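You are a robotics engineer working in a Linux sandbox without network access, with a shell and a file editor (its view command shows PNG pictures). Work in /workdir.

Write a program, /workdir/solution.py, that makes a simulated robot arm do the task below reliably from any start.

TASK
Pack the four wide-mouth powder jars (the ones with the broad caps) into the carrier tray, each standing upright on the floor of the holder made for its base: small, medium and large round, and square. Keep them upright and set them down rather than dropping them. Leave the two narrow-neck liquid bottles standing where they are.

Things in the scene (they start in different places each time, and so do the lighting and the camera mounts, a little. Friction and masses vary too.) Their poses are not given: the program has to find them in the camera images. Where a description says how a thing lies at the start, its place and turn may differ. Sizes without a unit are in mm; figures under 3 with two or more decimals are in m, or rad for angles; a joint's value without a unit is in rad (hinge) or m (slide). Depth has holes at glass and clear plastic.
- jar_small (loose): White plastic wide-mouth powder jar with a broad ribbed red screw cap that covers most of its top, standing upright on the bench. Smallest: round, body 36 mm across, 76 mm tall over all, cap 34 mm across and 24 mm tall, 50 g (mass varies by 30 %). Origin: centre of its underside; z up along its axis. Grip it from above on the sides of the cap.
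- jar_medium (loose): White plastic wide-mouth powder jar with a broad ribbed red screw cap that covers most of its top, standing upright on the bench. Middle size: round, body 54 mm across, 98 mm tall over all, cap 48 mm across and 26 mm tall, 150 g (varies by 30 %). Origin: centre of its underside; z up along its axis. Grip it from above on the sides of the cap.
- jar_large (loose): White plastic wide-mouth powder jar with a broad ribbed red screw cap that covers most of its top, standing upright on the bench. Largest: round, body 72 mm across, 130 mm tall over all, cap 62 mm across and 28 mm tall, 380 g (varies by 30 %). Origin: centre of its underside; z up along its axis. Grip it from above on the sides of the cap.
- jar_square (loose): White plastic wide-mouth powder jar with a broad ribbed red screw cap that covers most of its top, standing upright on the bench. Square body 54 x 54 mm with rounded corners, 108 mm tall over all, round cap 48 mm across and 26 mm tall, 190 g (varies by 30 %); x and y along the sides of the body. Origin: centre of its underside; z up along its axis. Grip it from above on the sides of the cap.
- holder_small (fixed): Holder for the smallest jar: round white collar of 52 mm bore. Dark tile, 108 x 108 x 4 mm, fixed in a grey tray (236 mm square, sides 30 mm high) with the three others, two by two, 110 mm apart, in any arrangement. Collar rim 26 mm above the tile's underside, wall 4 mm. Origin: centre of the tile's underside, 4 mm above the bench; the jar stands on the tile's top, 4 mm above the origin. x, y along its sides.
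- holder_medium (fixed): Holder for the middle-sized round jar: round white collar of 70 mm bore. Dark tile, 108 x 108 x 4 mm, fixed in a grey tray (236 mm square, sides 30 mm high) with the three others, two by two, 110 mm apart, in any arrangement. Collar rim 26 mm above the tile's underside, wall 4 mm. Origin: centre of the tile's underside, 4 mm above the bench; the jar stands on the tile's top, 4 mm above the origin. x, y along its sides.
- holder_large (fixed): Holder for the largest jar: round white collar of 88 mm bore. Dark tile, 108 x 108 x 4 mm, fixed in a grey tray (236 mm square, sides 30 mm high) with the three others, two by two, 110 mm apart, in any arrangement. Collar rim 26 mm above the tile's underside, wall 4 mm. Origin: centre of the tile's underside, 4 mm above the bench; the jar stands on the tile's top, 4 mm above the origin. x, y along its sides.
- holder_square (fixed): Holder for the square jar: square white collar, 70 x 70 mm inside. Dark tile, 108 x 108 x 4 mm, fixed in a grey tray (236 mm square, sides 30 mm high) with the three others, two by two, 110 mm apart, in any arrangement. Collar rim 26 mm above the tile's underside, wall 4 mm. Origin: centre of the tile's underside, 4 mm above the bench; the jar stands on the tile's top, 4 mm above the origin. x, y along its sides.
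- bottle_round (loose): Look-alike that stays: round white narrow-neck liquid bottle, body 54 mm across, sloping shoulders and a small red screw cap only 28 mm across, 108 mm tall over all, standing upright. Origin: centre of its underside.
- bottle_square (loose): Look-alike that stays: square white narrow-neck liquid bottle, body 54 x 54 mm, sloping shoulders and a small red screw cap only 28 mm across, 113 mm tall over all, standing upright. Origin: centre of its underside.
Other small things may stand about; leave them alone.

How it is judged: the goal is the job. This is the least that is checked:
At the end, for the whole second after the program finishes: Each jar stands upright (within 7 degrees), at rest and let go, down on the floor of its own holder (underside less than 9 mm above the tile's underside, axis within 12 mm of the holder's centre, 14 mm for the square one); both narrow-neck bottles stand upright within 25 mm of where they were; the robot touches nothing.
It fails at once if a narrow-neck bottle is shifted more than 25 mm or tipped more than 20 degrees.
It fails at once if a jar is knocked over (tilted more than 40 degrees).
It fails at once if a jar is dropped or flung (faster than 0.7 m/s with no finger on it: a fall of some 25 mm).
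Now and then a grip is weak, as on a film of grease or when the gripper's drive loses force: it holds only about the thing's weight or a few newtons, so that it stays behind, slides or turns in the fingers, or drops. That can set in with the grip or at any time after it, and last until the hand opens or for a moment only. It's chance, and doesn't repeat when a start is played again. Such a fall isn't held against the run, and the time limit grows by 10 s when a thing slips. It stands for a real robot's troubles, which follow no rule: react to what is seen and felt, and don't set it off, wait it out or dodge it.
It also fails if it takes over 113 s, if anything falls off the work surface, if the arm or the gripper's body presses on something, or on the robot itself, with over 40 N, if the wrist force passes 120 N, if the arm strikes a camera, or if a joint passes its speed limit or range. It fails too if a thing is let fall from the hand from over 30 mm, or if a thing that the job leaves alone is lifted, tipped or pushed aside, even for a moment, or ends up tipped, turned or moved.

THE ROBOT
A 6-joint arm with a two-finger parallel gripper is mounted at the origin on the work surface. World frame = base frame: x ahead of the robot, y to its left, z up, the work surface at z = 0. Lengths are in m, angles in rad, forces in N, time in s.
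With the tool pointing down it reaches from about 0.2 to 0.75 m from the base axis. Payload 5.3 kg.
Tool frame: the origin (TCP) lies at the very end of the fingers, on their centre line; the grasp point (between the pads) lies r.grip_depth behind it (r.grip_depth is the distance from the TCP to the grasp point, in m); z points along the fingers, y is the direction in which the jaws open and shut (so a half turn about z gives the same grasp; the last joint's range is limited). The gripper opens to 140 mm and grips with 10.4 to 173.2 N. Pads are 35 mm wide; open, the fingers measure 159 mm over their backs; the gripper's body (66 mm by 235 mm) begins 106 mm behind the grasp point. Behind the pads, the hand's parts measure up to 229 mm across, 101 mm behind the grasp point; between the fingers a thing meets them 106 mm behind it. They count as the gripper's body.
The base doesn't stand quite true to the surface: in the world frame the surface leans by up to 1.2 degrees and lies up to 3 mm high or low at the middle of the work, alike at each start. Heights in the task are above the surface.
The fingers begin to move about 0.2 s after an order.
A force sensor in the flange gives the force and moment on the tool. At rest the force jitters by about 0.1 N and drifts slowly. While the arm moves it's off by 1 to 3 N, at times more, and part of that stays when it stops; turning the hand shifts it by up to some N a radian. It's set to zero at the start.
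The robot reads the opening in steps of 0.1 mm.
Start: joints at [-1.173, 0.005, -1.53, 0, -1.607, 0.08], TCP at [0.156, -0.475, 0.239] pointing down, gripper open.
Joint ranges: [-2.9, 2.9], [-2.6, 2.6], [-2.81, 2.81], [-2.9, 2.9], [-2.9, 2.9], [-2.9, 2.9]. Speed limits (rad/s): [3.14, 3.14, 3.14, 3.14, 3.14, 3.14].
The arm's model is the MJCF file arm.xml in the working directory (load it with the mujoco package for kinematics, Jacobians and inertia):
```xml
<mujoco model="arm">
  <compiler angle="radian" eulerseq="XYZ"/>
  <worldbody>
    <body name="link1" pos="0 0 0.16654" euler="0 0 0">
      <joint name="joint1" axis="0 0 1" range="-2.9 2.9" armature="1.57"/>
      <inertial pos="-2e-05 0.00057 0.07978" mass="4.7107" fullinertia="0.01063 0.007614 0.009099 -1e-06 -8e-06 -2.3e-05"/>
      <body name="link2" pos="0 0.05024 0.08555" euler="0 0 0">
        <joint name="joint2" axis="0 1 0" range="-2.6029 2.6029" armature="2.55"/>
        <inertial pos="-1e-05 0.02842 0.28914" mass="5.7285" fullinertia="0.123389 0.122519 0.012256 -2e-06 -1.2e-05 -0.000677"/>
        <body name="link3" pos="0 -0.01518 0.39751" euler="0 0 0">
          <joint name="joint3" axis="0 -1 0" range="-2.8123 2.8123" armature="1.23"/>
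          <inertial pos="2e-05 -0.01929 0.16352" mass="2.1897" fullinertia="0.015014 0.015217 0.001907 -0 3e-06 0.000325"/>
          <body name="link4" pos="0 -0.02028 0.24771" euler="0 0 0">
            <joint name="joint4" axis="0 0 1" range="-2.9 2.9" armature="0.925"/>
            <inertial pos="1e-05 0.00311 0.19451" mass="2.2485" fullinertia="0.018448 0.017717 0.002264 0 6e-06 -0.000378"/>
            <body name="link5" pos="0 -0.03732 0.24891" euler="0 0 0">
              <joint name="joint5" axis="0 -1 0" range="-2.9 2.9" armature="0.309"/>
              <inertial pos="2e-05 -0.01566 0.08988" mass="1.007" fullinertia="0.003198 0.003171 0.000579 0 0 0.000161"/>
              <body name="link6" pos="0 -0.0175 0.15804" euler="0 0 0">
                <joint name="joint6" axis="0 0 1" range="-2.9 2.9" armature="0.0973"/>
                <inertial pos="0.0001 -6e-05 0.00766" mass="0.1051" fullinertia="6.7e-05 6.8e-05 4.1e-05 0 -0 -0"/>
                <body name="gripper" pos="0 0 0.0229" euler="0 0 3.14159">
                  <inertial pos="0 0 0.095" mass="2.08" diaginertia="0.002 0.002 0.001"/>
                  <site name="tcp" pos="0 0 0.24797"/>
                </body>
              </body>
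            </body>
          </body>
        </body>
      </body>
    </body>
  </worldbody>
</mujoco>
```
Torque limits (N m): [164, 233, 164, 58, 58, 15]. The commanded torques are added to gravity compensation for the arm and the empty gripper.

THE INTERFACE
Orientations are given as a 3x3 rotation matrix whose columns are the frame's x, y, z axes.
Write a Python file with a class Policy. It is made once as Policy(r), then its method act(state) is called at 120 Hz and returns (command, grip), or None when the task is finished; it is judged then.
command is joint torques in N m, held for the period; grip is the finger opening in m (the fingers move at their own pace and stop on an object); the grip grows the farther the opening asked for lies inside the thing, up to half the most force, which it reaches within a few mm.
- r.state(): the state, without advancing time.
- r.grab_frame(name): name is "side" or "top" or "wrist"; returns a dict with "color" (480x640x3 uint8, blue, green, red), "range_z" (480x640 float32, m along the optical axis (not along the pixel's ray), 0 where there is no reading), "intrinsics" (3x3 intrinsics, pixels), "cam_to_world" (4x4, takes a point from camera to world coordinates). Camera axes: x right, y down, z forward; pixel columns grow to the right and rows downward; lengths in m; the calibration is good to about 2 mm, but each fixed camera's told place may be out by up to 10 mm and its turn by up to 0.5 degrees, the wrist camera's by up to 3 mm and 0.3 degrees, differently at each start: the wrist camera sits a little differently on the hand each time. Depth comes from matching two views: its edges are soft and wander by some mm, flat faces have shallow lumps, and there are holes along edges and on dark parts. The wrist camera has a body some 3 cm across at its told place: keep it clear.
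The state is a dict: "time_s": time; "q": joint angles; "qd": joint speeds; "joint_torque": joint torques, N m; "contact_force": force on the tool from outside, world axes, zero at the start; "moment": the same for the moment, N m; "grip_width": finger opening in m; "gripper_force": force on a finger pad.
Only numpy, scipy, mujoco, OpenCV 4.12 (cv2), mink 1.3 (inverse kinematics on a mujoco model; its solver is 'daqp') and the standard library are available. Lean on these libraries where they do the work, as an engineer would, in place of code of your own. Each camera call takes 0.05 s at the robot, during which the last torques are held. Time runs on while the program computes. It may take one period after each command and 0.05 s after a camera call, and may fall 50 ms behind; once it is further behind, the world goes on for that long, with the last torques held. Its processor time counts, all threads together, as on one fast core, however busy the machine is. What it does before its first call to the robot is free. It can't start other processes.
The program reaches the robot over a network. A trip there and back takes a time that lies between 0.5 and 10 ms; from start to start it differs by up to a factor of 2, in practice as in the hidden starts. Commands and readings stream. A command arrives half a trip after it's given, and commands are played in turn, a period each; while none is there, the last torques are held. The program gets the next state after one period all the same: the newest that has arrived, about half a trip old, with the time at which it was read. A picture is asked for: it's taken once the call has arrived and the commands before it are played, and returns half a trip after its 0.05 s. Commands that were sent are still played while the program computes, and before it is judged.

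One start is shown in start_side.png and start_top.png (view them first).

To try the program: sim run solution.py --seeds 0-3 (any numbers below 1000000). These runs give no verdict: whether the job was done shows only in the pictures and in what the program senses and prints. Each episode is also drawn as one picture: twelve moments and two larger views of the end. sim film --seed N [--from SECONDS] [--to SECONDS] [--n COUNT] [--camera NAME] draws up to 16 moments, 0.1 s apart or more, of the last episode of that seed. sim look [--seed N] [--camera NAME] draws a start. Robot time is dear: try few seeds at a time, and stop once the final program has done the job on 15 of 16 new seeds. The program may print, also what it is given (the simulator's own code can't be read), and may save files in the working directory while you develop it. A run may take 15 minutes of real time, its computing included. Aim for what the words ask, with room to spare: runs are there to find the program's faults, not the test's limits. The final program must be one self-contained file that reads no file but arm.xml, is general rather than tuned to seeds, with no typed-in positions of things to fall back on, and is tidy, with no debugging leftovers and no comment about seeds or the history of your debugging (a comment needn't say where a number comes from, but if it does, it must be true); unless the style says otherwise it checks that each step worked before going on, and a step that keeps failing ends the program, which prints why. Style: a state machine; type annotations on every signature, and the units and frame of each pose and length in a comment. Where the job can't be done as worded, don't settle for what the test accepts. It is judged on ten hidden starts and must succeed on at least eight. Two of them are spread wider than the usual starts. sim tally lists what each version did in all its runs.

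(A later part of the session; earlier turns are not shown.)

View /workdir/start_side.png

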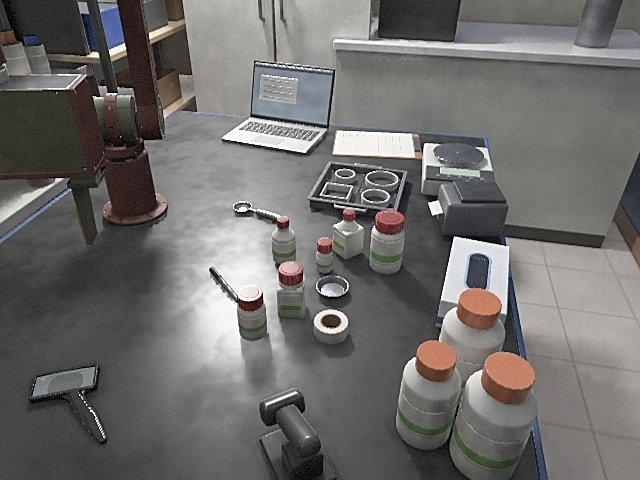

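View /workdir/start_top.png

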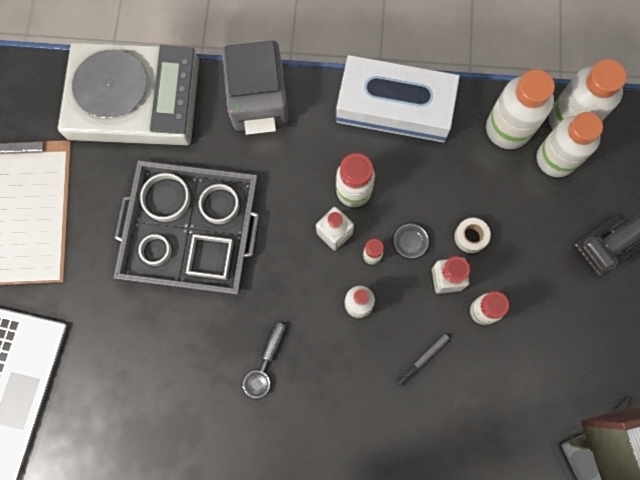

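```bash
cd /workdir; python - <<'E'
s=open('solution.py').read()
def between(a,b,new):
    global s
    i=s.index(a);j=s.index(b,i) if b else len(s);s=s[:i]+new+s[j:]
def rep(a,b):
    global s
    assert s.count(a)==1,(a,s.count(a));s=s.replace(a,b)
rep("CARRY_LEVELS = (0.048,","CARRY_LEVELS = (0.052,")
between("SQUEEZE =","MAX_TRIES",'''SQUEEZE = 0.010        # m by which the ordered opening lies inside the cap
PAD_WIDTH = 0.035      # m
FINGER = 0.014         # m, thickness of a finger
TIP_MARGIN = 0.004     # m of cap left below the fingertips
FIRM_GRIP = 45.0       # N on a pad
TOUCH = 6.0            # N upward that mean the jar has landed
BUMP = 15.0            # N upward that stop a faster descent
UPRIGHT = np.radians(12)  # rad; a jar or hand tilted further needs the general treatment
''')
between("def box_points","def container_points",'''def jar_distances(kind: Kind, points: Array) -> tuple[Array, Array]:
    """Signed distances (m) from points in the jar frame to the cap and to the body."""
    def prism(side: Array, low: float, high: float) -> Array:
        end = np.abs(points[..., 2] - (low + high) / 2) - (high - low) / 2
        return np.hypot(np.maximum(side, 0), np.maximum(end, 0)) + np.minimum(np.maximum(side, end), 0)

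    neck = kind.height - kind.cap_height
    return (prism(outline_distance(points[..., :2], kind.cap - 0.002, False), neck, kind.height),
            prism(outline_distance(points[..., :2], kind.body, kind.square, 0.006), 0.0, neck - 0.008))


''')
between("def hand_points","def grid_points",'''def hand_room(tool: Array, opening: float, obstacles: Array) -> float:
    """Least distance (m) from the hand at a tool pose to the bench and to obstacle points."""
    side = (opening + FINGER) / 2
    boxes = np.array([  # m, tool frame: centre, then half size
        [[0, side, -0.056], [PAD_WIDTH / 2, FINGER / 2, 0.056]],
        [[0, -side, -0.056], [PAD_WIDTH / 2, FINGER / 2, 0.056]],
        [[0, 0, -0.18], [0.033, 0.118, 0.068]],         # gripper's body
        [[0.096, 0.021, -0.208], [0.025, 0.025, 0.025]],  # wrist camera
        [[0, 0, -0.37], [0.065, 0.065, 0.12]]])         # wrist
    room = (apply(tool, boxes[:, 0])[:, 2] - boxes[:, 1] @ np.abs(tool[2, :3])).min()
    local = apply(np.linalg.inv(tool), obstacles[obstacles[:, 2] > room - 0.025])
    for centre, half in boxes:
        room = np.abs(local - centre).__sub__(half).max(axis=1).min(initial=room)
    return float(room)


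'''.replace("np.abs(local - centre).__sub__(half).max","(np.abs(local - centre) - half).max"))
between("def measure_jar","@dataclass\nclass Tray",'''def measure_upright(view: View, blob: Array, kind: Kind) -> Array | None:
    """Pose of a jar from its cap's top face; None unless the patch is such a cap, near upright."""
    cap = measure_cap(view, blob, kind.cap_height, level=False)
    if cap is None or abs(cap.diameter - kind.cap) > 0.005 or cap.normal[2] < np.cos(UPRIGHT):
        return None
    axis = cap.normal if cap.normal[2] < np.cos(np.radians(4)) else np.array([0.0, 0.0, 1.0])
    pose = make_pose(cap.centre - kind.height * axis, lean(axis))
    gaps, _ = jar_distances(kind, apply(np.linalg.inv(pose), view.points[blob & view.smooth]))
    if pose[2, 3] < -0.013 or np.mean(np.abs(gaps) < 0.003) < 0.75:
        return None
    return square_turn(view, kind, pose) if kind.square else pose


def measure_tumbled(view: View, blob: Array, kind: Kind) -> Array | None:
    """Pose of a jar in any attitude, by fitting its shape to the red patch and the white beside it."""
    red = view.points[blob & view.smooth]
    red = red[::len(red) // 200 + 1]
    sight = red.mean(axis=0) - view.camera[:3, 3]
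    middle = red.mean(axis=0) + 0.3 * kind.cap * sight / np.linalg.norm(sight)  # of the cap
    white = view.points[view.smooth & view.pale]
    white = white[(np.linalg.norm(white - middle, axis=1) < kind.height) & (white[:, 2] > 0.01)]
    white = white[::len(white) // 500 + 1]
    pivot = make_pose([0, 0, kind.cap_height / 2 - kind.height], np.eye(3))  # jar from cap's middle

    def nudged(change: Array, start: Array) -> Array:
        return start @ make_pose(change[:3], Rotation.from_rotvec(change[3:]).as_matrix()) @ pivot

    def gaps(change: Array, start: Array) -> Array:
        local = np.linalg.inv(nudged(change, start))
        return np.r_[jar_distances(kind, apply(local, red))[0],
                     np.clip(jar_distances(kind, apply(local, white))[1], -0.03, 0.012)]

    def cost(change: Array, start: Array, scale: float) -> float:
        return float(np.minimum(np.abs(gaps(change, start)), scale).sum())

    starts = [make_pose(middle, Rotation.from_euler("ZY", [yaw, pitch], degrees=True).as_matrix())
              for pitch in range(10, 140, 20) for yaw in range(0, 360, 20)]
    starts = [starts[i] for i in np.argsort([cost(np.zeros(6), s, 0.012) for s in starts])[:5]]
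    changes = [least_squares(gaps, np.zeros(6), args=(start,), loss="cauchy", f_scale=0.002,
                             x_scale=[1, 1, 1, 20, 20, 40], max_nfev=20).x for start in starts]
    best = int(np.argmin([cost(c, s, 0.004) for c, s in zip(changes, starts)]))
    fits = np.abs(gaps(changes[best], starts[best])) < 0.002
    if fits[:len(red)].mean() < 0.7 or fits[len(red):].sum() < 30:
        return None
    pose = nudged(changes[best], starts[best])
    return square_turn(view, kind, pose) if kind.square else pose


''')
rep('''        self.step = cv2.morphologyEx(self.depth, cv2.MORPH_GRADIENT, kernel)  # m of depth jump
''','''        self.step = cv2.morphologyEx(self.depth, cv2.MORPH_GRADIENT, kernel)  # m of depth jump
        self.smooth = self.valid & (self.step < 0.012)
''')
rep('''        self.grey =''','''        self.pale = (saturation < 45) & (value > 110)
        self.grey =''')
rep("(red & view.valid & (view.step < 0.012))","(red & view.smooth)")
rep("view.points[view.valid & (view.step < 0.01) & ~view.red]","view.points[view.smooth & ~view.red]")
rep('''    yaws = np.radians(np.arange(-45.0, 45.0))
''','''    if len(local) < 30:
        return pose
    yaws = np.radians(np.arange(-45.0, 45.0))
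''')
rep('''        return make_pose([*(self.centre + offset), FLOOR_Z], turn(self.yaw))
''','''        return make_pose([*(self.centre + offset), FLOOR_Z], turn(self.yaw))

    def points(self) -> Array:
        """Points (m) on the tray's floor, sides and collars."""
        xy = 0.003 * np.moveaxis(np.mgrid[-39:40, -39:40], 0, -1).reshape(-1, 2)
        raised = np.abs(xy).max(axis=1) > 0.109
        for kind, slot in zip(JARS, self.slots):
            raised |= np.abs(outline_distance(xy - SLOTS[slot], kind.bore + WALL, kind.square)) < WALL / 2
        return apply(make_pose([*self.centre, 0.0], turn(self.yaw)),
                     np.c_[xy, np.where(raised, RIM_Z, FLOOR_Z)])
''')
between("def find_clutter","# ------",'''def find_clutter(view: View, containers: Iterable[Array], tray: Tray) -> Array:
    """Points (m) on all that rises from the bench, bar the containers, the tray and the raised arm."""
    points = view.points[view.valid & (view.step < 0.02)]
    points = points[(points[:, 2] > 0.009) & (points[:, 2] < 0.22)]
    points = points[np.abs((points[:, :2] - tray.centre) @ turn(tray.yaw)[:2, :2]).max(axis=1) > 0.122]
    for pose in containers:
        gap = np.linalg.norm(points[:, :2] - pose[:2, 3], axis=1)
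        points = points[(gap > 0.055) | ((gap > 0.042) & (points[:, 2] < RIM_Z))]
    return points[np.unique(np.rint(points / 0.004), axis=0, return_index=True)[1]]


''')
rep("np.hypot(kind.cap / 2 + 0.014, 0.0175)","np.hypot(kind.cap / 2 + FINGER, PAD_WIDTH / 2)")
rep('''    def route(self''','''    def bare_spot(self, kind: Kind, near: Array) -> Array:
        """The nearest xy (m) where the jar can stand on the bare bench with room for the fingers."""
        bare = ((self.distance(0.0) > outer_radius(kind) + 0.005)
                & (self.distance(RIM_Z + self.HEADROOM) > kind.cap / 2 + 0.022) & self.reachable)
        if bare[tuple(self.cell(near))]:
            return near
        return self.xy[bare][np.linalg.norm(self.xy[bare] - near, axis=1).argmin()]

    def route(self''')
rep("there is no clear way to the {kind.name}'s holder","there is no clear way for the {kind.name}")
rep('''    def torque(self''','''    def joint_path(self, poses: Iterable[Array]) -> Array | None:
        """Joint angles from the reference on through tool poses; None if there is no smooth way."""
        joints = [self.q]
        for pose in poses:
            q = self.inverse(pose, joints[-1])
            wrist = apply(pose, np.array([0.0, 0.0, -0.43]))  # m; must stay clear of the base
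            if q is None or np.abs(q - joints[-1]).max() > 0.6 or np.hypot(*wrist[:2]) < 0.2:
                return None
            joints.append(q)
        return np.array(joints)

    def torque(self''')
rep("self.qd + 0.02 * self.qdd + 8 * error","self.qd + 0.02 * np.clip(self.qdd, -0.5, 0.5) + 8 * error")
rep('''def tilt(pose: Array) -> float:
    """Angle between a jar's axis and the vertical, in rad."""
    return float(np.arccos(np.clip(pose[2, 2], -1.0, 1.0)))
''','''def tilt(pose: Array) -> float:
    """Angle between a jar's axis and the vertical, in rad."""
    return float(np.arccos(np.clip(pose[2, 2], -1.0, 1.0)))


def slant(tool: Array) -> float:
    """Angle between the fingers and straight down, in rad."""
    return np.pi - tilt(tool)
''')
between("class State(Enum)","Step =",'''class State(Enum):
    SURVEY = auto()
    CALIBRATE = auto()
    CHOOSE = auto()
    LOCATE = auto()
    GRASP = auto()
    LIFT = auto()
    CARRY = auto()
    LOWER = auto()
    RELEASE = auto()
    INSPECT = auto()
    STEADY = auto()  # after a slip, with the jar still in the hand
    SEARCH = auto()  # after losing the jar
    REVIEW = auto()
    DONE = auto()


''')
rep('''        self.failures: Counter''','''        self.as_gripped = np.eye(4)              # the same at the moment of gripping
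        self.goal = np.eye(4)                    # where it is to stand: its holder or a bare spot
        self.handled: set[Kind] = set()
        self.failures: Counter''')
between("            State.LOCATE: self.locate","        try:",'''            State.LOCATE: self.locate, State.GRASP: self.grasp, State.LIFT: self.lift,
            State.CARRY: self.carry, State.LOWER: self.lower, State.RELEASE: self.release,
            State.INSPECT: self.inspect, State.STEADY: self.steady, State.SEARCH: self.search,
            State.REVIEW: self.review}
''')
between("        self.clutter = apply(shift","        self.tray = tray",'''        clutter = find_clutter(self.top_view, self.poses.values(), self.tray)
        self.clutter = np.vstack([apply(shift, clutter), tray.points()])
        self.poses = {kind: shift @ pose for kind, pose in self.poses.items()}
''')
between("    def locate(self)",None,'''    def locate(self) -> Step:
        """Measure the jar from close above, and make sure that it is the one meant and at rest."""
        jar, pose = self.jar, self.poses[self.jar]
        if tilt(pose) < UPRIGHT:
            self.grip = self.opening()
            yield from self.travel(self.best_grasp())
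        else:
            self.grip = FULL_OPEN
            yield from self.survey_point(apply(pose, np.array([0, 0, jar.height / 2]))[:2], HOVER_Z)
        view = yield from self.look()
        self.update_neighbours(view)
        if self.is_seated(view, jar):
            return State.INSPECT
        found = self.find(view, jar, cap_top(jar, pose), 0.03)
        if found is None:
            return self.retry(f"the {jar.name} isn't where it was expected", State.SEARCH)
        self.poses[jar] = found
        if jar in self.handled:
            if np.linalg.norm(cap_top(jar, found) - cap_top(jar, pose)) > 0.006:
                return self.retry(f"the {jar.name} is still moving", State.LOCATE)
        elif abs(found[2, 3]) > 0.005:
            twin = min(JARS, key=Cap(cap_top(jar, found), found[:3, 2], jar.cap).mismatch)
            self.poses[jar], self.poses[twin] = self.poses[twin], at_height(found, 0.0)
            return self.retry(f"this jar's height isn't the {jar.name}'s", State.LOCATE)
        return State.GRASP

    def grasp(self) -> Step:
        """Come down round the cap and close on it."""
        self.grip = self.opening()
        target = self.best_grasp()
        yield from self.travel(target)
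        self.handled.add(self.jar)
        if not (yield from self.move(target, speed=0.08, force_limit=BUMP)):
            return self.retry(f"the hand met something above the {self.jar.name}", State.SEARCH)
        self.grip = self.jar.cap - SQUEEZE
        yield from self.wait(1.0, until=self.firm)
        yield from self.wait(0.1)
        if not self.firm() or self.sensed["grip_width"] > self.jar.cap + 0.004:
            return self.retry(f"no firm grip on the {self.jar.name}'s cap", State.SEARCH)
        self.held = self.as_gripped = np.linalg.inv(self.tool()) @ self.poses[self.jar]
        self.goal = self.tray.seat(self.jar)
        return State.LIFT

    def lift(self) -> Step:
        """Raise the jar to its carrying level and check that it came along unmoved."""
        level, _ = self.plan_route()
        arrived = yield from self.move(at_height(self.tool(), self.tool_height(level)), speed=0.08)
        if not arrived or (yield from self.measure_held()) > 0.003:
            return self.retry(f"the grip on the {self.jar.name} gave on lifting", State.STEADY)
        return State.CARRY

    def carry(self) -> Step:
        """Take the jar to above its goal."""
        level, line = self.plan_route()
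        start = self.tool()
        end = at_height(self.best_goal(), level) @ np.linalg.inv(self.held)
        line = np.c_[line, np.zeros(len(line))]
        line += np.linspace(start[:3, 3] - line[0], end[:3, 3] - line[-1], len(line))
        if not (yield from self.follow(sweep(start, end, line), speed=0.16)):
            return self.retry(f"the grip on the {self.jar.name} gave on the way", State.STEADY)
        return State.LOWER

    def lower(self) -> Step:
        """Line the jar up with its goal and lower it until the floor is felt."""
        floor = self.goal[2, 3]
        yield from self.measure_held()
        if not self.holding():
            return self.retry(f"the {self.jar.name} fell", State.SEARCH)
        goal, tool_in_jar = self.best_goal(), np.linalg.inv(self.held)
        level = self.poses[self.jar][2, 3]
        above = at_height(goal, level) @ tool_in_jar
        legs = []  # height of the jar's underside (m), speed (m/s), force limit (N)
        if np.abs(above - self.tool())[:, :3].max() > 0.02 or self.distance_to_goal() > 0.0015:
            legs.append((level, 0.05, None))
        if level > CARRY_LEVELS[1]:
            legs.append((CARRY_LEVELS[0], 0.08, BUMP))
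        if level > floor + 0.006:
            legs.append((floor + 0.004, 0.03, BUMP))
        legs.append((floor - 0.004, 0.01, TOUCH))
        for z, speed, force_limit in legs:
            if not (yield from self.move(at_height(goal, z) @ tool_in_jar, speed, force_limit)):
                break
        yield from self.measure_held()
        if not self.holding():
            return self.retry(f"the {self.jar.name} fell", State.SEARCH)
        gap = self.poses[self.jar][2, 3] - floor
        if gap < 0.0025 or (self.bumped and gap < 0.006):
            return State.RELEASE
        if self.bumped:
            yield from self.move(at_height(self.tool(), self.tool_height(CARRY_LEVELS[0])), 0.05)
        return self.retry(f"the {self.jar.name} stopped short of the floor", State.LOWER)

    def release(self) -> Step:
        """Let go and rise clear."""
        yield from self.let_go()
        return State.INSPECT if self.bound_for_holder() else State.LOCATE

    def inspect(self) -> Step:
        """Check that the jar stands in its holder."""
        if not self.is_seated((yield from self.look()), self.jar):
            return self.retry(f"the {self.jar.name} isn't seated", State.SEARCH)
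        self.packed.add(self.jar)
        return State.CHOOSE

    def steady(self) -> Step:
        """Go on if the hold is still good; else head for the nearest place to stand the jar."""
        slid = yield from self.measure_held()
        if not self.holding():
            return State.SEARCH
        pose = self.poses[self.jar]
        if not self.firm() or slid > 0.003:
            spot = Router(self.obstacles(self.jar)).bare_spot(self.jar, pose[:2, 3])
            if np.linalg.norm(spot - pose[:2, 3]) < self.distance_to_goal():
                self.goal = make_pose([*spot, 0.0], np.eye(3))
            self.as_gripped = self.held
        return State.LOWER if self.distance_to_goal() < 0.004 and tilt(pose) < UPRIGHT else State.LIFT

    def search(self) -> Step:
        """Clear the empty hand and look for the jar: below, then from higher up, then round about."""
        last = cap_top(self.jar, self.poses[self.jar])
        yield from self.let_go()
        ring = [last[:2] + 0.16 * turn(yaw)[:2, 0] for yaw in np.arange(5) * 0.4 * np.pi]
        for xy in [None, last[:2], *ring]:
            if xy is not None:
                self.grip = FULL_OPEN
                yield from self.survey_point(xy, SURVEY_Z + 0.05)
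            view = yield from self.look()
            pose = self.find(view, self.jar, last, 0.5)
            if pose is not None:
                self.poses[self.jar] = pose
                return State.LOCATE
        raise Failure(f"the {self.jar.name} is nowhere to be seen")

    def review(self) -> Step:
        """Check all four holders once more in one picture."""
        self.grip = FULL_OPEN
        yield from self.survey_point(self.tray.centre, SURVEY_Z + 0.08)
        view = yield from self.look()
        for kind in JARS:
            if not self.is_seated(view, kind):
                self.jar = kind
                self.packed.discard(kind)
                return self.retry(f"the {kind.name} isn't seen seated", State.LOCATE)
        return State.DONE

    # ---- sensing

    @property
    def now(self) -> float:
        return float(self.sensed["time_s"])

    def tool(self) -> Array:
        """The measured tool pose."""
        return np.linalg.inv(self.bench) @ self.arm.forward(np.asarray(self.sensed["q"]))

    def snap(self) -> Action:
        """Take a wrist picture (a Frame), corrected for the camera's mounting error."""
        yield from self.wait(0.03)
        frame = dict(self.robot.grab_frame("wrist"))
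        error = self.arm.forward(np.asarray(self.sensed["q"]))[:3, :3] @ self.camera_error
        frame["cam_to_world"] = make_pose(-error, np.eye(3)) @ frame["cam_to_world"]
        yield
        return frame

    def look(self) -> Action:
        """Take a wrist picture and return it as a View."""
        return View((yield from self.snap()), np.linalg.inv(self.bench))

    def holding(self) -> bool:
        """Whether the closed fingers feel the jar between them, however lightly."""
        return (self.grip < self.jar.cap and self.sensed["gripper_force"] > 0.05
                and self.sensed["grip_width"] > self.jar.cap - 0.6 * SQUEEZE)

    def firm(self) -> bool:
        return self.holding() and self.sensed["gripper_force"] > FIRM_GRIP

    def find(self, view: View, kind: Kind, top: Array, within: float) -> Array | None:
        """Pose of a jar whose cap's top is within a distance (m) of the given point."""
        others = cKDTree([cap_top(other, pose) for other, pose in self.poses.items() if other != kind])
        blobs = red_blobs(view, max(top[2] + 0.05, 0.18))
        middles = [np.median(view.points[blob & view.smooth], axis=0) for blob in blobs]
        gaps = [np.linalg.norm(middle - top) for middle in middles]
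        near = [blobs[i] for i in np.argsort(gaps)
                if gaps[i] < within + kind.cap / 2 and others.query(middles[i])[0] > 0.025]
        for blob, measure in itertools.product(near[:3], (measure_upright, measure_tumbled)):
            pose = measure(view, blob, kind)
            if pose is not None and np.linalg.norm(cap_top(kind, pose) - top) < within:
                return pose
        return None

    def measure_held(self) -> Action:
        """Measure the jar in the hand; returns how far (m) its cap has moved since it was gripped."""
        view = yield from self.look()
        tool = self.tool()
        pose = self.find(view, self.jar, cap_top(self.jar, tool @ self.held), 0.035)
        yield
        if pose is not None and self.holding():
            self.held = np.linalg.inv(tool) @ pose
        self.poses[self.jar] = tool @ self.held
        return np.linalg.norm(cap_top(self.jar, self.held) - cap_top(self.jar, self.as_gripped))

    def is_seated(self, view: View, kind: Kind) -> bool:
        """Whether the jar is seen upright on the floor of its holder; notes its pose if so."""
        top = cap_top(kind, self.tray.seat(kind))
        pose = self.find(view, kind, top, 0.011)
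        if pose is None or abs(pose[2, 3] - FLOOR_Z) > 0.004 or tilt(pose) > np.radians(5):
            return False
        self.poses[kind] = pose
        return True

    def update_neighbours(self, view: View) -> None:
        """Correct the places of the other standing containers that a close view shows."""
        for cap, kind in itertools.product(standing_caps(view), set(KINDS) - {self.jar}):
            near = np.linalg.norm(cap.centre - cap_top(kind, self.poses[kind])) < 0.012
            if near and cap.mismatch(kind) < 0.004:
                self.poses[kind] = standing_pose(cap)

    # ---- planning

    def obstacles(self, leave_out: Kind | None) -> Array:
        """Points (m) on everything known, bar one container."""
        return np.vstack([self.clutter] + [apply(pose, container_points(kind))
                                           for kind, pose in self.poses.items() if kind != leave_out])

    def opening(self) -> float:
        """The finger opening (m) for going round the present jar's cap."""
        return self.jar.cap + 2 * JAW_GAP

    def bound_for_holder(self) -> bool:
        return bool(self.goal[2, 3] > 0)

    def distance_to_goal(self) -> float:
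        """Level distance (m) from the held jar's underside to its goal."""
        return float(np.linalg.norm((self.tool() @ self.held - self.goal)[:2, 3]))

    def tool_height(self, level: float) -> float:
        """Fingertip height (m) that puts the held jar's underside at a level (m) once it is upright."""
        return level + np.linalg.inv(self.held)[2, 3]

    def plan_route(self) -> tuple[float, Array]:
        """Carrying level (m) and line of xy points (m) to the goal; high if a slanted hand needs it."""
        start, goal = (self.tool() @ self.held)[:2, 3], self.goal[:2, 3]
        if max(slant(self.tool()), slant(np.linalg.inv(self.held))) > UPRIGHT:
            return HOVER_Z, np.linspace(start, goal, 12)
        return Router(self.obstacles(self.jar)).route(self.jar, start, goal)

    def viewpoint(self, xy: Array, z: float, yaw: float) -> Array:
        """Tool pose at height z (m) that shows the point xy (m) clear of the fingers."""
        return make_pose(np.array([*xy, z]) - 0.06 * turn(yaw)[:, 0], turn(yaw) @ DOWN)

    def best_pose(self, options: list[tuple[Array, float]]) -> Array:
        """Of tool poses, each with a bonus (m), the reachable one with most room and least turning."""
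        now, obstacles = self.tool(), self.obstacles(self.jar)
        spread = 0.2 if max(slant(tool) for tool, _ in options) < UPRIGHT else 0.5  # m
        obstacles = obstacles[np.linalg.norm(obstacles[:, :2] - options[0][0][:2, 3], axis=1) < spread]
        rooms = np.array([hand_room(tool, self.opening(), obstacles) for tool, _ in options])
        turning = np.array([np.abs(tool_angles(tool) - tool_angles(now)).sum() for tool, _ in options])
        scores = np.minimum(rooms, 0.02) - 0.003 * turning + [bonus for _, bonus in options]
        for index in np.argsort(-scores):
            tool = options[index][0]
            above = at_height(tool, max(now[2, 3], tool[2, 3]))
            way = sweep(now, above) + sweep(above, tool)
            if rooms[index] > 0.002 and self.arm.joint_path(self.bench @ way) is not None:
                return tool
        raise Failure(f"the hand has no clear, reachable pose for the {self.jar.name}")

    def best_grasp(self) -> Array:
        """Tool pose with the pads on the sides of the cap.

        A jar that lies over is gripped at an angle to its axis, which shares the turn to upright
        between the hand's slant when picking it up and its slant when setting it down.
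        """
        pose = self.poses[self.jar]
        neck = self.jar.height - self.jar.cap_height + TIP_MARGIN  # m up the jar's axis
        options = []
        if tilt(pose) < np.radians(45):
            first = tool_angles(self.tool())[0] - heading(pose[:3, 0])
            for yaw in first + np.arange(24) * np.pi / 12:
                options.append((pose @ make_pose([0, 0, neck], turn(yaw) @ DOWN), 0.0))
        if tilt(pose) > np.radians(25):
            lying = Rotation.from_euler("ZY", [heading(pose[:3, 2]), tilt(pose)])  # its x points down
            frame = make_pose(pose[:3, 3], lying.as_matrix())
            for angle, sink, flip in itertools.product(np.radians([25, 35, 45, 55, 65, 75]),
                                                       (0.008, 0.003, -0.002), (0.0, np.pi)):
                rotation = Rotation.from_euler("Y", -angle).as_matrix() @ turn(flip) @ DOWN
                tool = frame @ make_pose([sink, 0, neck + PAD_WIDTH / 2 * np.sin(angle)], rotation)
                if slant(tool) < np.radians(65):
                    options.append((tool, 1.5 * sink - 0.02 * max(slant(tool), angle)))
        if not options:
            raise Failure(f"the {self.jar.name} stands on its cap")
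        return self.best_pose(options)

    def best_goal(self) -> Array:
        """Pose of the held jar at its goal, turned as suits the hand."""
        if self.jar.square and self.bound_for_holder():
            yaws = self.tray.yaw + np.arange(4) * np.pi / 2
        else:
            yaws = (tool_angles(self.tool())[0] - tool_angles(np.linalg.inv(self.held))[0]
                    + np.arange(24) * np.pi / 12)
        tool_in_jar = np.linalg.inv(self.held)
        return self.best_pose([(make_pose(self.goal[:3, 3], turn(yaw)) @ tool_in_jar, 0.0)
                               for yaw in yaws]) @ self.held

    # ---- moving

    def wait(self, duration: float, until: Callable[[], bool] | None = None) -> Action:
        """Let up to duration (s) pass."""
        yield
        end = self.now + duration
        while self.now < end and not (until and until()):
            yield

    def let_go(self) -> Action:
        """Open the fingers, rise to the hovering height and point straight down."""
        self.grip = max(self.opening(), min(self.sensed["grip_width"] + 0.004, FULL_OPEN))

        def opened() -> bool:
            return self.sensed["grip_width"] > self.grip - 0.002

        yield from self.wait(2.0, until=opened)
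        if not opened():
            raise Failure("the fingers don't open")
        tool = self.tool()
        yield from self.move(at_height(tool, max(tool[2, 3], HOVER_Z + 0.06 * slant(tool))), 0.15)
        if slant(tool) > np.radians(2):
            yaw = tool_angles(tool)[0]
            yield from self.move(make_pose(self.tool()[:3, 3], turn(yaw) @ DOWN))

    def survey_point(self, xy: Array, z: float) -> Action:
        """Bring the wrist camera over a point xy (m), with the fingertips at height z (m) or above."""
        bearing, radius = heading(xy), np.clip(np.hypot(*xy), REACH[0] + 0.07, REACH[1])
        yaw = bearing + np.clip(wrap(tool_angles(self.tool())[0] - bearing), -1.6, 1.6)
        yield from self.travel(self.viewpoint(radius * turn(bearing)[:2, 0], z, yaw))

    def travel(self, target: Array) -> Action:
        """Take the empty hand, over everything on the way, to a tool pose or to above it."""
        tool, obstacles = self.tool(), self.obstacles(None)
        track = cKDTree(resample(np.array([tool[:2, 3], target[:2, 3]]), 0.02))
        tall = obstacles[obstacles[:, 2] > HOVER_Z - 0.025]
        tall = tall[track.query(tall[:, :2])[0] < 0.075 + self.grip / 4 + 0.2 * slant(target), 2]
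        z = tall.max(initial=HOVER_Z - 0.025) + 0.025 + 0.03 * slant(target)
        if tool[2, 3] < z - 0.005:
            yield from self.move(at_height(tool, z))
        target = at_height(target, max(z, target[2, 3]))
        if np.abs(target - self.tool()).max() > 0.004:
            yield from self.move(target)

    def move(self, target: Array, speed: float = 0.3, force_limit: float | None = None) -> Action:
        """Go straight to a tool pose; see follow."""
        start = np.linalg.inv(self.bench) @ self.arm.forward(self.arm.q)
        return (yield from self.follow(sweep(start, target), speed, force_limit))

    def follow(self, tools: list[Array], speed: float, force_limit: float | None = None) -> Action:
        """Run through tool poses at a mean speed (m/s); returns whether the end was reached.

        Stops sharply if the upward force grows by force_limit (N), gently if the grip gives.
        """
        arm, joints = self.arm, self.arm.joint_path(self.bench @ tools[1:])
        if joints is None:
            raise Failure(f"the tool can't reach {tools[-1][:3, 3].round(3)}")
        path = CubicSpline(np.linspace(0, 1, len(joints)), joints)
        length = np.linalg.norm(np.diff([tool[:3, 3] for tool in tools], axis=0), axis=1).sum()
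        swing = np.abs(path(np.linspace(0, 1, 50), 1)).max()  # rad
        duration = max(length / speed, swing / (0.8 if self.holding() else 1.1),
                       2.0 * np.sqrt(length), 0.8 * np.sqrt(swing), 0.3)

        def steer(share: float, rate: float, gain: float) -> None:
            arm.q, arm.qd = path(share), path(share, 1) * rate
            arm.qdd = path(share, 2) * rate ** 2 + path(share, 1) * gain

        forces = []
        for _ in range(7):
            yield
            forces.append(self.sensed["contact_force"][2])
        ceiling = np.mean(forces) + (force_limit or np.inf)
        grip_at_start = self.holding() + self.firm()
        began, share, rate, stopped, arm.resting = self.now, 0.0, 0.0, False, False
        while self.now - began < duration:
            self.bumped = self.sensed["contact_force"][2] > ceiling
            stopped = self.bumped or self.holding() + self.firm() < grip_at_start
            if stopped:
                break
            u = (self.now - began) / duration  # minimum-jerk time law
            share, rate = u ** 3 * (10 - 15 * u + 6 * u * u), 30 * (u * (1 - u)) ** 2 / duration
            steer(share, rate, 60 * u * (1 - u) * (1 - 2 * u) / duration ** 2)
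            yield
        if stopped:
            braking = 5.0 if self.bumped else 1.5  # m/s^2
            periods = 2 + int(rate * max(length, 0.2 * swing) / braking / arm.PERIOD)
            for left in range(periods - 1, -1, -1):
                share = min(share + rate * left / periods * arm.PERIOD, 1.0)
                steer(share, rate * left / periods, -rate / (periods * arm.PERIOD))
                yield
        steer(share if stopped else 1.0, 0.0, 0.0)
        if self.bumped:
            arm.q = np.array(self.sensed["q"])
        else:
            yield from self.wait(0.05)
        arm.resting = True
        yield
        return not stopped
''')
rep('''        self.handled: set[Kind] = set()
''','''        self.handled: set[Kind] = set()          # jars that may no longer be as first seen
        self.bumped = False                      # whether the last move ended on a force limit
''')
rep('''        return (self.grip < self.jar.cap and self.sensed["gripper_force"] > 0.05
                and self.sensed''','''        return bool(self.grip < self.jar.cap and self.sensed["gripper_force"] > 0.05
                    and self.sensed''')
rep('return self.holding() and self.sensed["gripper_force"] > FIRM_GRIP','return self.holding() and bool(self.sensed["gripper_force"] > FIRM_GRIP)')
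open('solution.py','w').write(s)
m=open('dev/mk.py').read().replace('check_held','measure_held').replace('{ok} cap_in','{1e3*ok:.1f} cap_in').replace("if s.state is State.REVIEW: print(m)","if s.state is State.REVIEW: print(m)\n        if s.state is State.LOCATE and not ok: s.ev.pop()")
open('dev/mk.py','w').write(m)
E
cat > dev/t.py <<'E'
import sys;sys.path.insert(0,'.')
import numpy as np,solution as S,pickle,time,cv2
np.set_printoptions(precision=4,suppress=True,linewidth=160)
fr,L,ev,B,cl=pickle.load(open(sys.argv[1],'rb'));K={k.name:k for k in S.KINDS};ims=[]
for f in fr:
    if f['name']!='wrist' or f['state']=='CALIBRATE' or (len(sys.argv)>2 and not float(sys.argv[2])<=f['t']<=float(sys.argv[3])):continue
    k=K[f['jar']];g=dict(f);g['cam_to_world']=S.make_pose(-(f['bench']@f['tool'])[:3,:3]@f['err'],np.eye(3))@f['cam_to_world'];v=S.View(g,np.linalg.inv(f['bench']));im=f['color'].copy()
    print(round(f['t'],1),f['state'],k.name)
    for b in S.red_blobs(v,.4):
        for fn,col in ((S.measure_upright,(0,255,0)),(S.measure_tumbled,(255,0,0))):
            t=time.process_time();p=fn(v,b,k);t=time.process_time()-t
            if p is not None:
                print('    ',fn.__name__,round(t,3),S.cap_top(k,p),p[:3,3],p[:3,2],round(np.degrees(S.wrap(S.heading(p[:3,0]),np.pi/2))))
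                x=S.apply(np.linalg.inv(v.camera)@p,S.container_points(k)[np.r_[0:36,396:432,540:576]])@v.intrinsics.T
                for u in x[:,:2]/x[:,2:]: cv2.circle(im,(int(u[0]),int(u[1])),1,col,-1)
    cv2.putText(im,f"{f['t']:.1f} {f['state']} {k.name}",(5,470),0,.7,(255,255,255),2);ims.append(im)
ims=ims[:12]
while len(ims)%3: ims.append(ims[0]*0)
cv2.imwrite('m.png',np.vstack([np.hstack(ims[i:i+3]) for i in range(0,len(ims),3)]))
E
python dev/t.py dev/r137067.pkl
```

View /workdir/m.png

```text
8.4 LOCATE square jar
     measure_upright 0.159 [ 0.5435 -0.0223  0.1088] [ 0.5435 -0.0223  0.0008] [0. 0. 1.] 12
     measure_tumbled 0.453 [ 0.5429 -0.0218  0.1086] [ 0.5422 -0.0221  0.0006] [0.0059 0.0032 1.    ] 13
     measure_tumbled 0.441 [ 0.4718 -0.0998  0.0581] [ 0.5131 -0.0015  0.0407] [-0.3823 -0.9099  0.1611] -11
     measure_tumbled 0.5 [ 0.6504 -0.02    0.1306] [ 0.6478 -0.0202  0.0227] [0.0238 0.0021 0.9997] 40
10.5 CARRY square jar
     measure_tumbled 0.292 [ 0.4737 -0.0946  0.0788] [ 0.4692 -0.1056 -0.0285] [0.0419 0.1024 0.9939] 31
     measure_upright 0.138 [ 0.5436 -0.0217  0.1559] [ 0.5436 -0.0217  0.0479] [0. 0. 1.] 14
     measure_tumbled 0.443 [ 0.5436 -0.0213  0.1559] [ 0.5448 -0.021   0.0479] [-0.0109 -0.0029  0.9999] 13
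12.7 CARRY square jar
     measure_upright 0.113 [0.5796 0.2892 0.156 ] [0.5796 0.2892 0.048 ] [0. 0. 1.] 13
     measure_tumbled 0.44 [0.5801 0.2897 0.156 ] [0.5809 0.2899 0.048 ] [-0.0074 -0.0026  1.    ] 12
14.0 LOWER square jar
     measure_upright 0.135 [0.5795 0.2896 0.1168] [0.5795 0.2896 0.0088] [0. 0. 1.] 13
     measure_tumbled 0.453 [0.5781 0.2889 0.1167] [0.5709 0.289  0.0089] [ 0.0669 -0.001   0.9978] 14
15.1 INSPECT square jar
     measure_upright 0.09 [0.5797 0.2892 0.1165] [0.5797 0.2892 0.0085] [0. 0. 1.] 11
     measure_tumbled 0.472 [0.5797 0.2895 0.1164] [0.5796 0.2901 0.0084] [ 0.0013 -0.0056  1.    ] 11
16.7 LOCATE medium jar
     measure_tumbled 0.203 [ 0.5275 -0.217   0.1069] [ 0.5394 -0.2008  0.011 ] [-0.1218 -0.1645  0.9788] -38
     measure_upright 0.009 [ 0.6617 -0.1307  0.0987] [ 0.6617 -0.1307  0.0007] [0. 0. 1.] 0
     measure_tumbled 0.185 [ 0.6621 -0.1315  0.0993] [ 0.6599 -0.1286  0.0014] [ 0.023  -0.03    0.9993] -43
18.9 CARRY medium jar
     measure_tumbled 0.079 [ 0.7004 -0.0665  0.0114] [ 0.6287 -0.085   0.0756] [ 0.7319  0.1888 -0.6548] -33
     measure_tumbled 0.169 [ 0.7063 -0.0848 -0.0109] [ 0.6614 -0.1314  0.0627] [ 0.4585  0.4761 -0.7504] 4
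     measure_tumbled 0.209 [ 0.5308 -0.2182  0.1072] [ 0.5362 -0.2005  0.0109] [-0.0554 -0.181   0.9819] -3
     measure_upright 0.012 [ 0.6618 -0.1301  0.146 ] [ 0.6618 -0.1301  0.048 ] [0. 0. 1.] 0
     measure_tumbled 0.184 [ 0.6628 -0.1301  0.1466] [ 0.6607 -0.1292  0.0486] [ 0.0221 -0.0096  0.9997] -26
22.1 RECOVER medium jar
     measure_tumbled 0.199 [0.4083 0.2786 0.0609] [0.4558 0.1937 0.0487] [-0.4843  0.866   0.1246] 42
     measure_upright 0.008 [0.58   0.2898 0.1162] [0.58   0.2898 0.0182] [0. 0. 1.] 0
     measure_tumbled 0.213 [0.5794 0.2902 0.116 ] [0.5742 0.2903 0.0181] [ 0.0537 -0.0006  0.9986] -42
```

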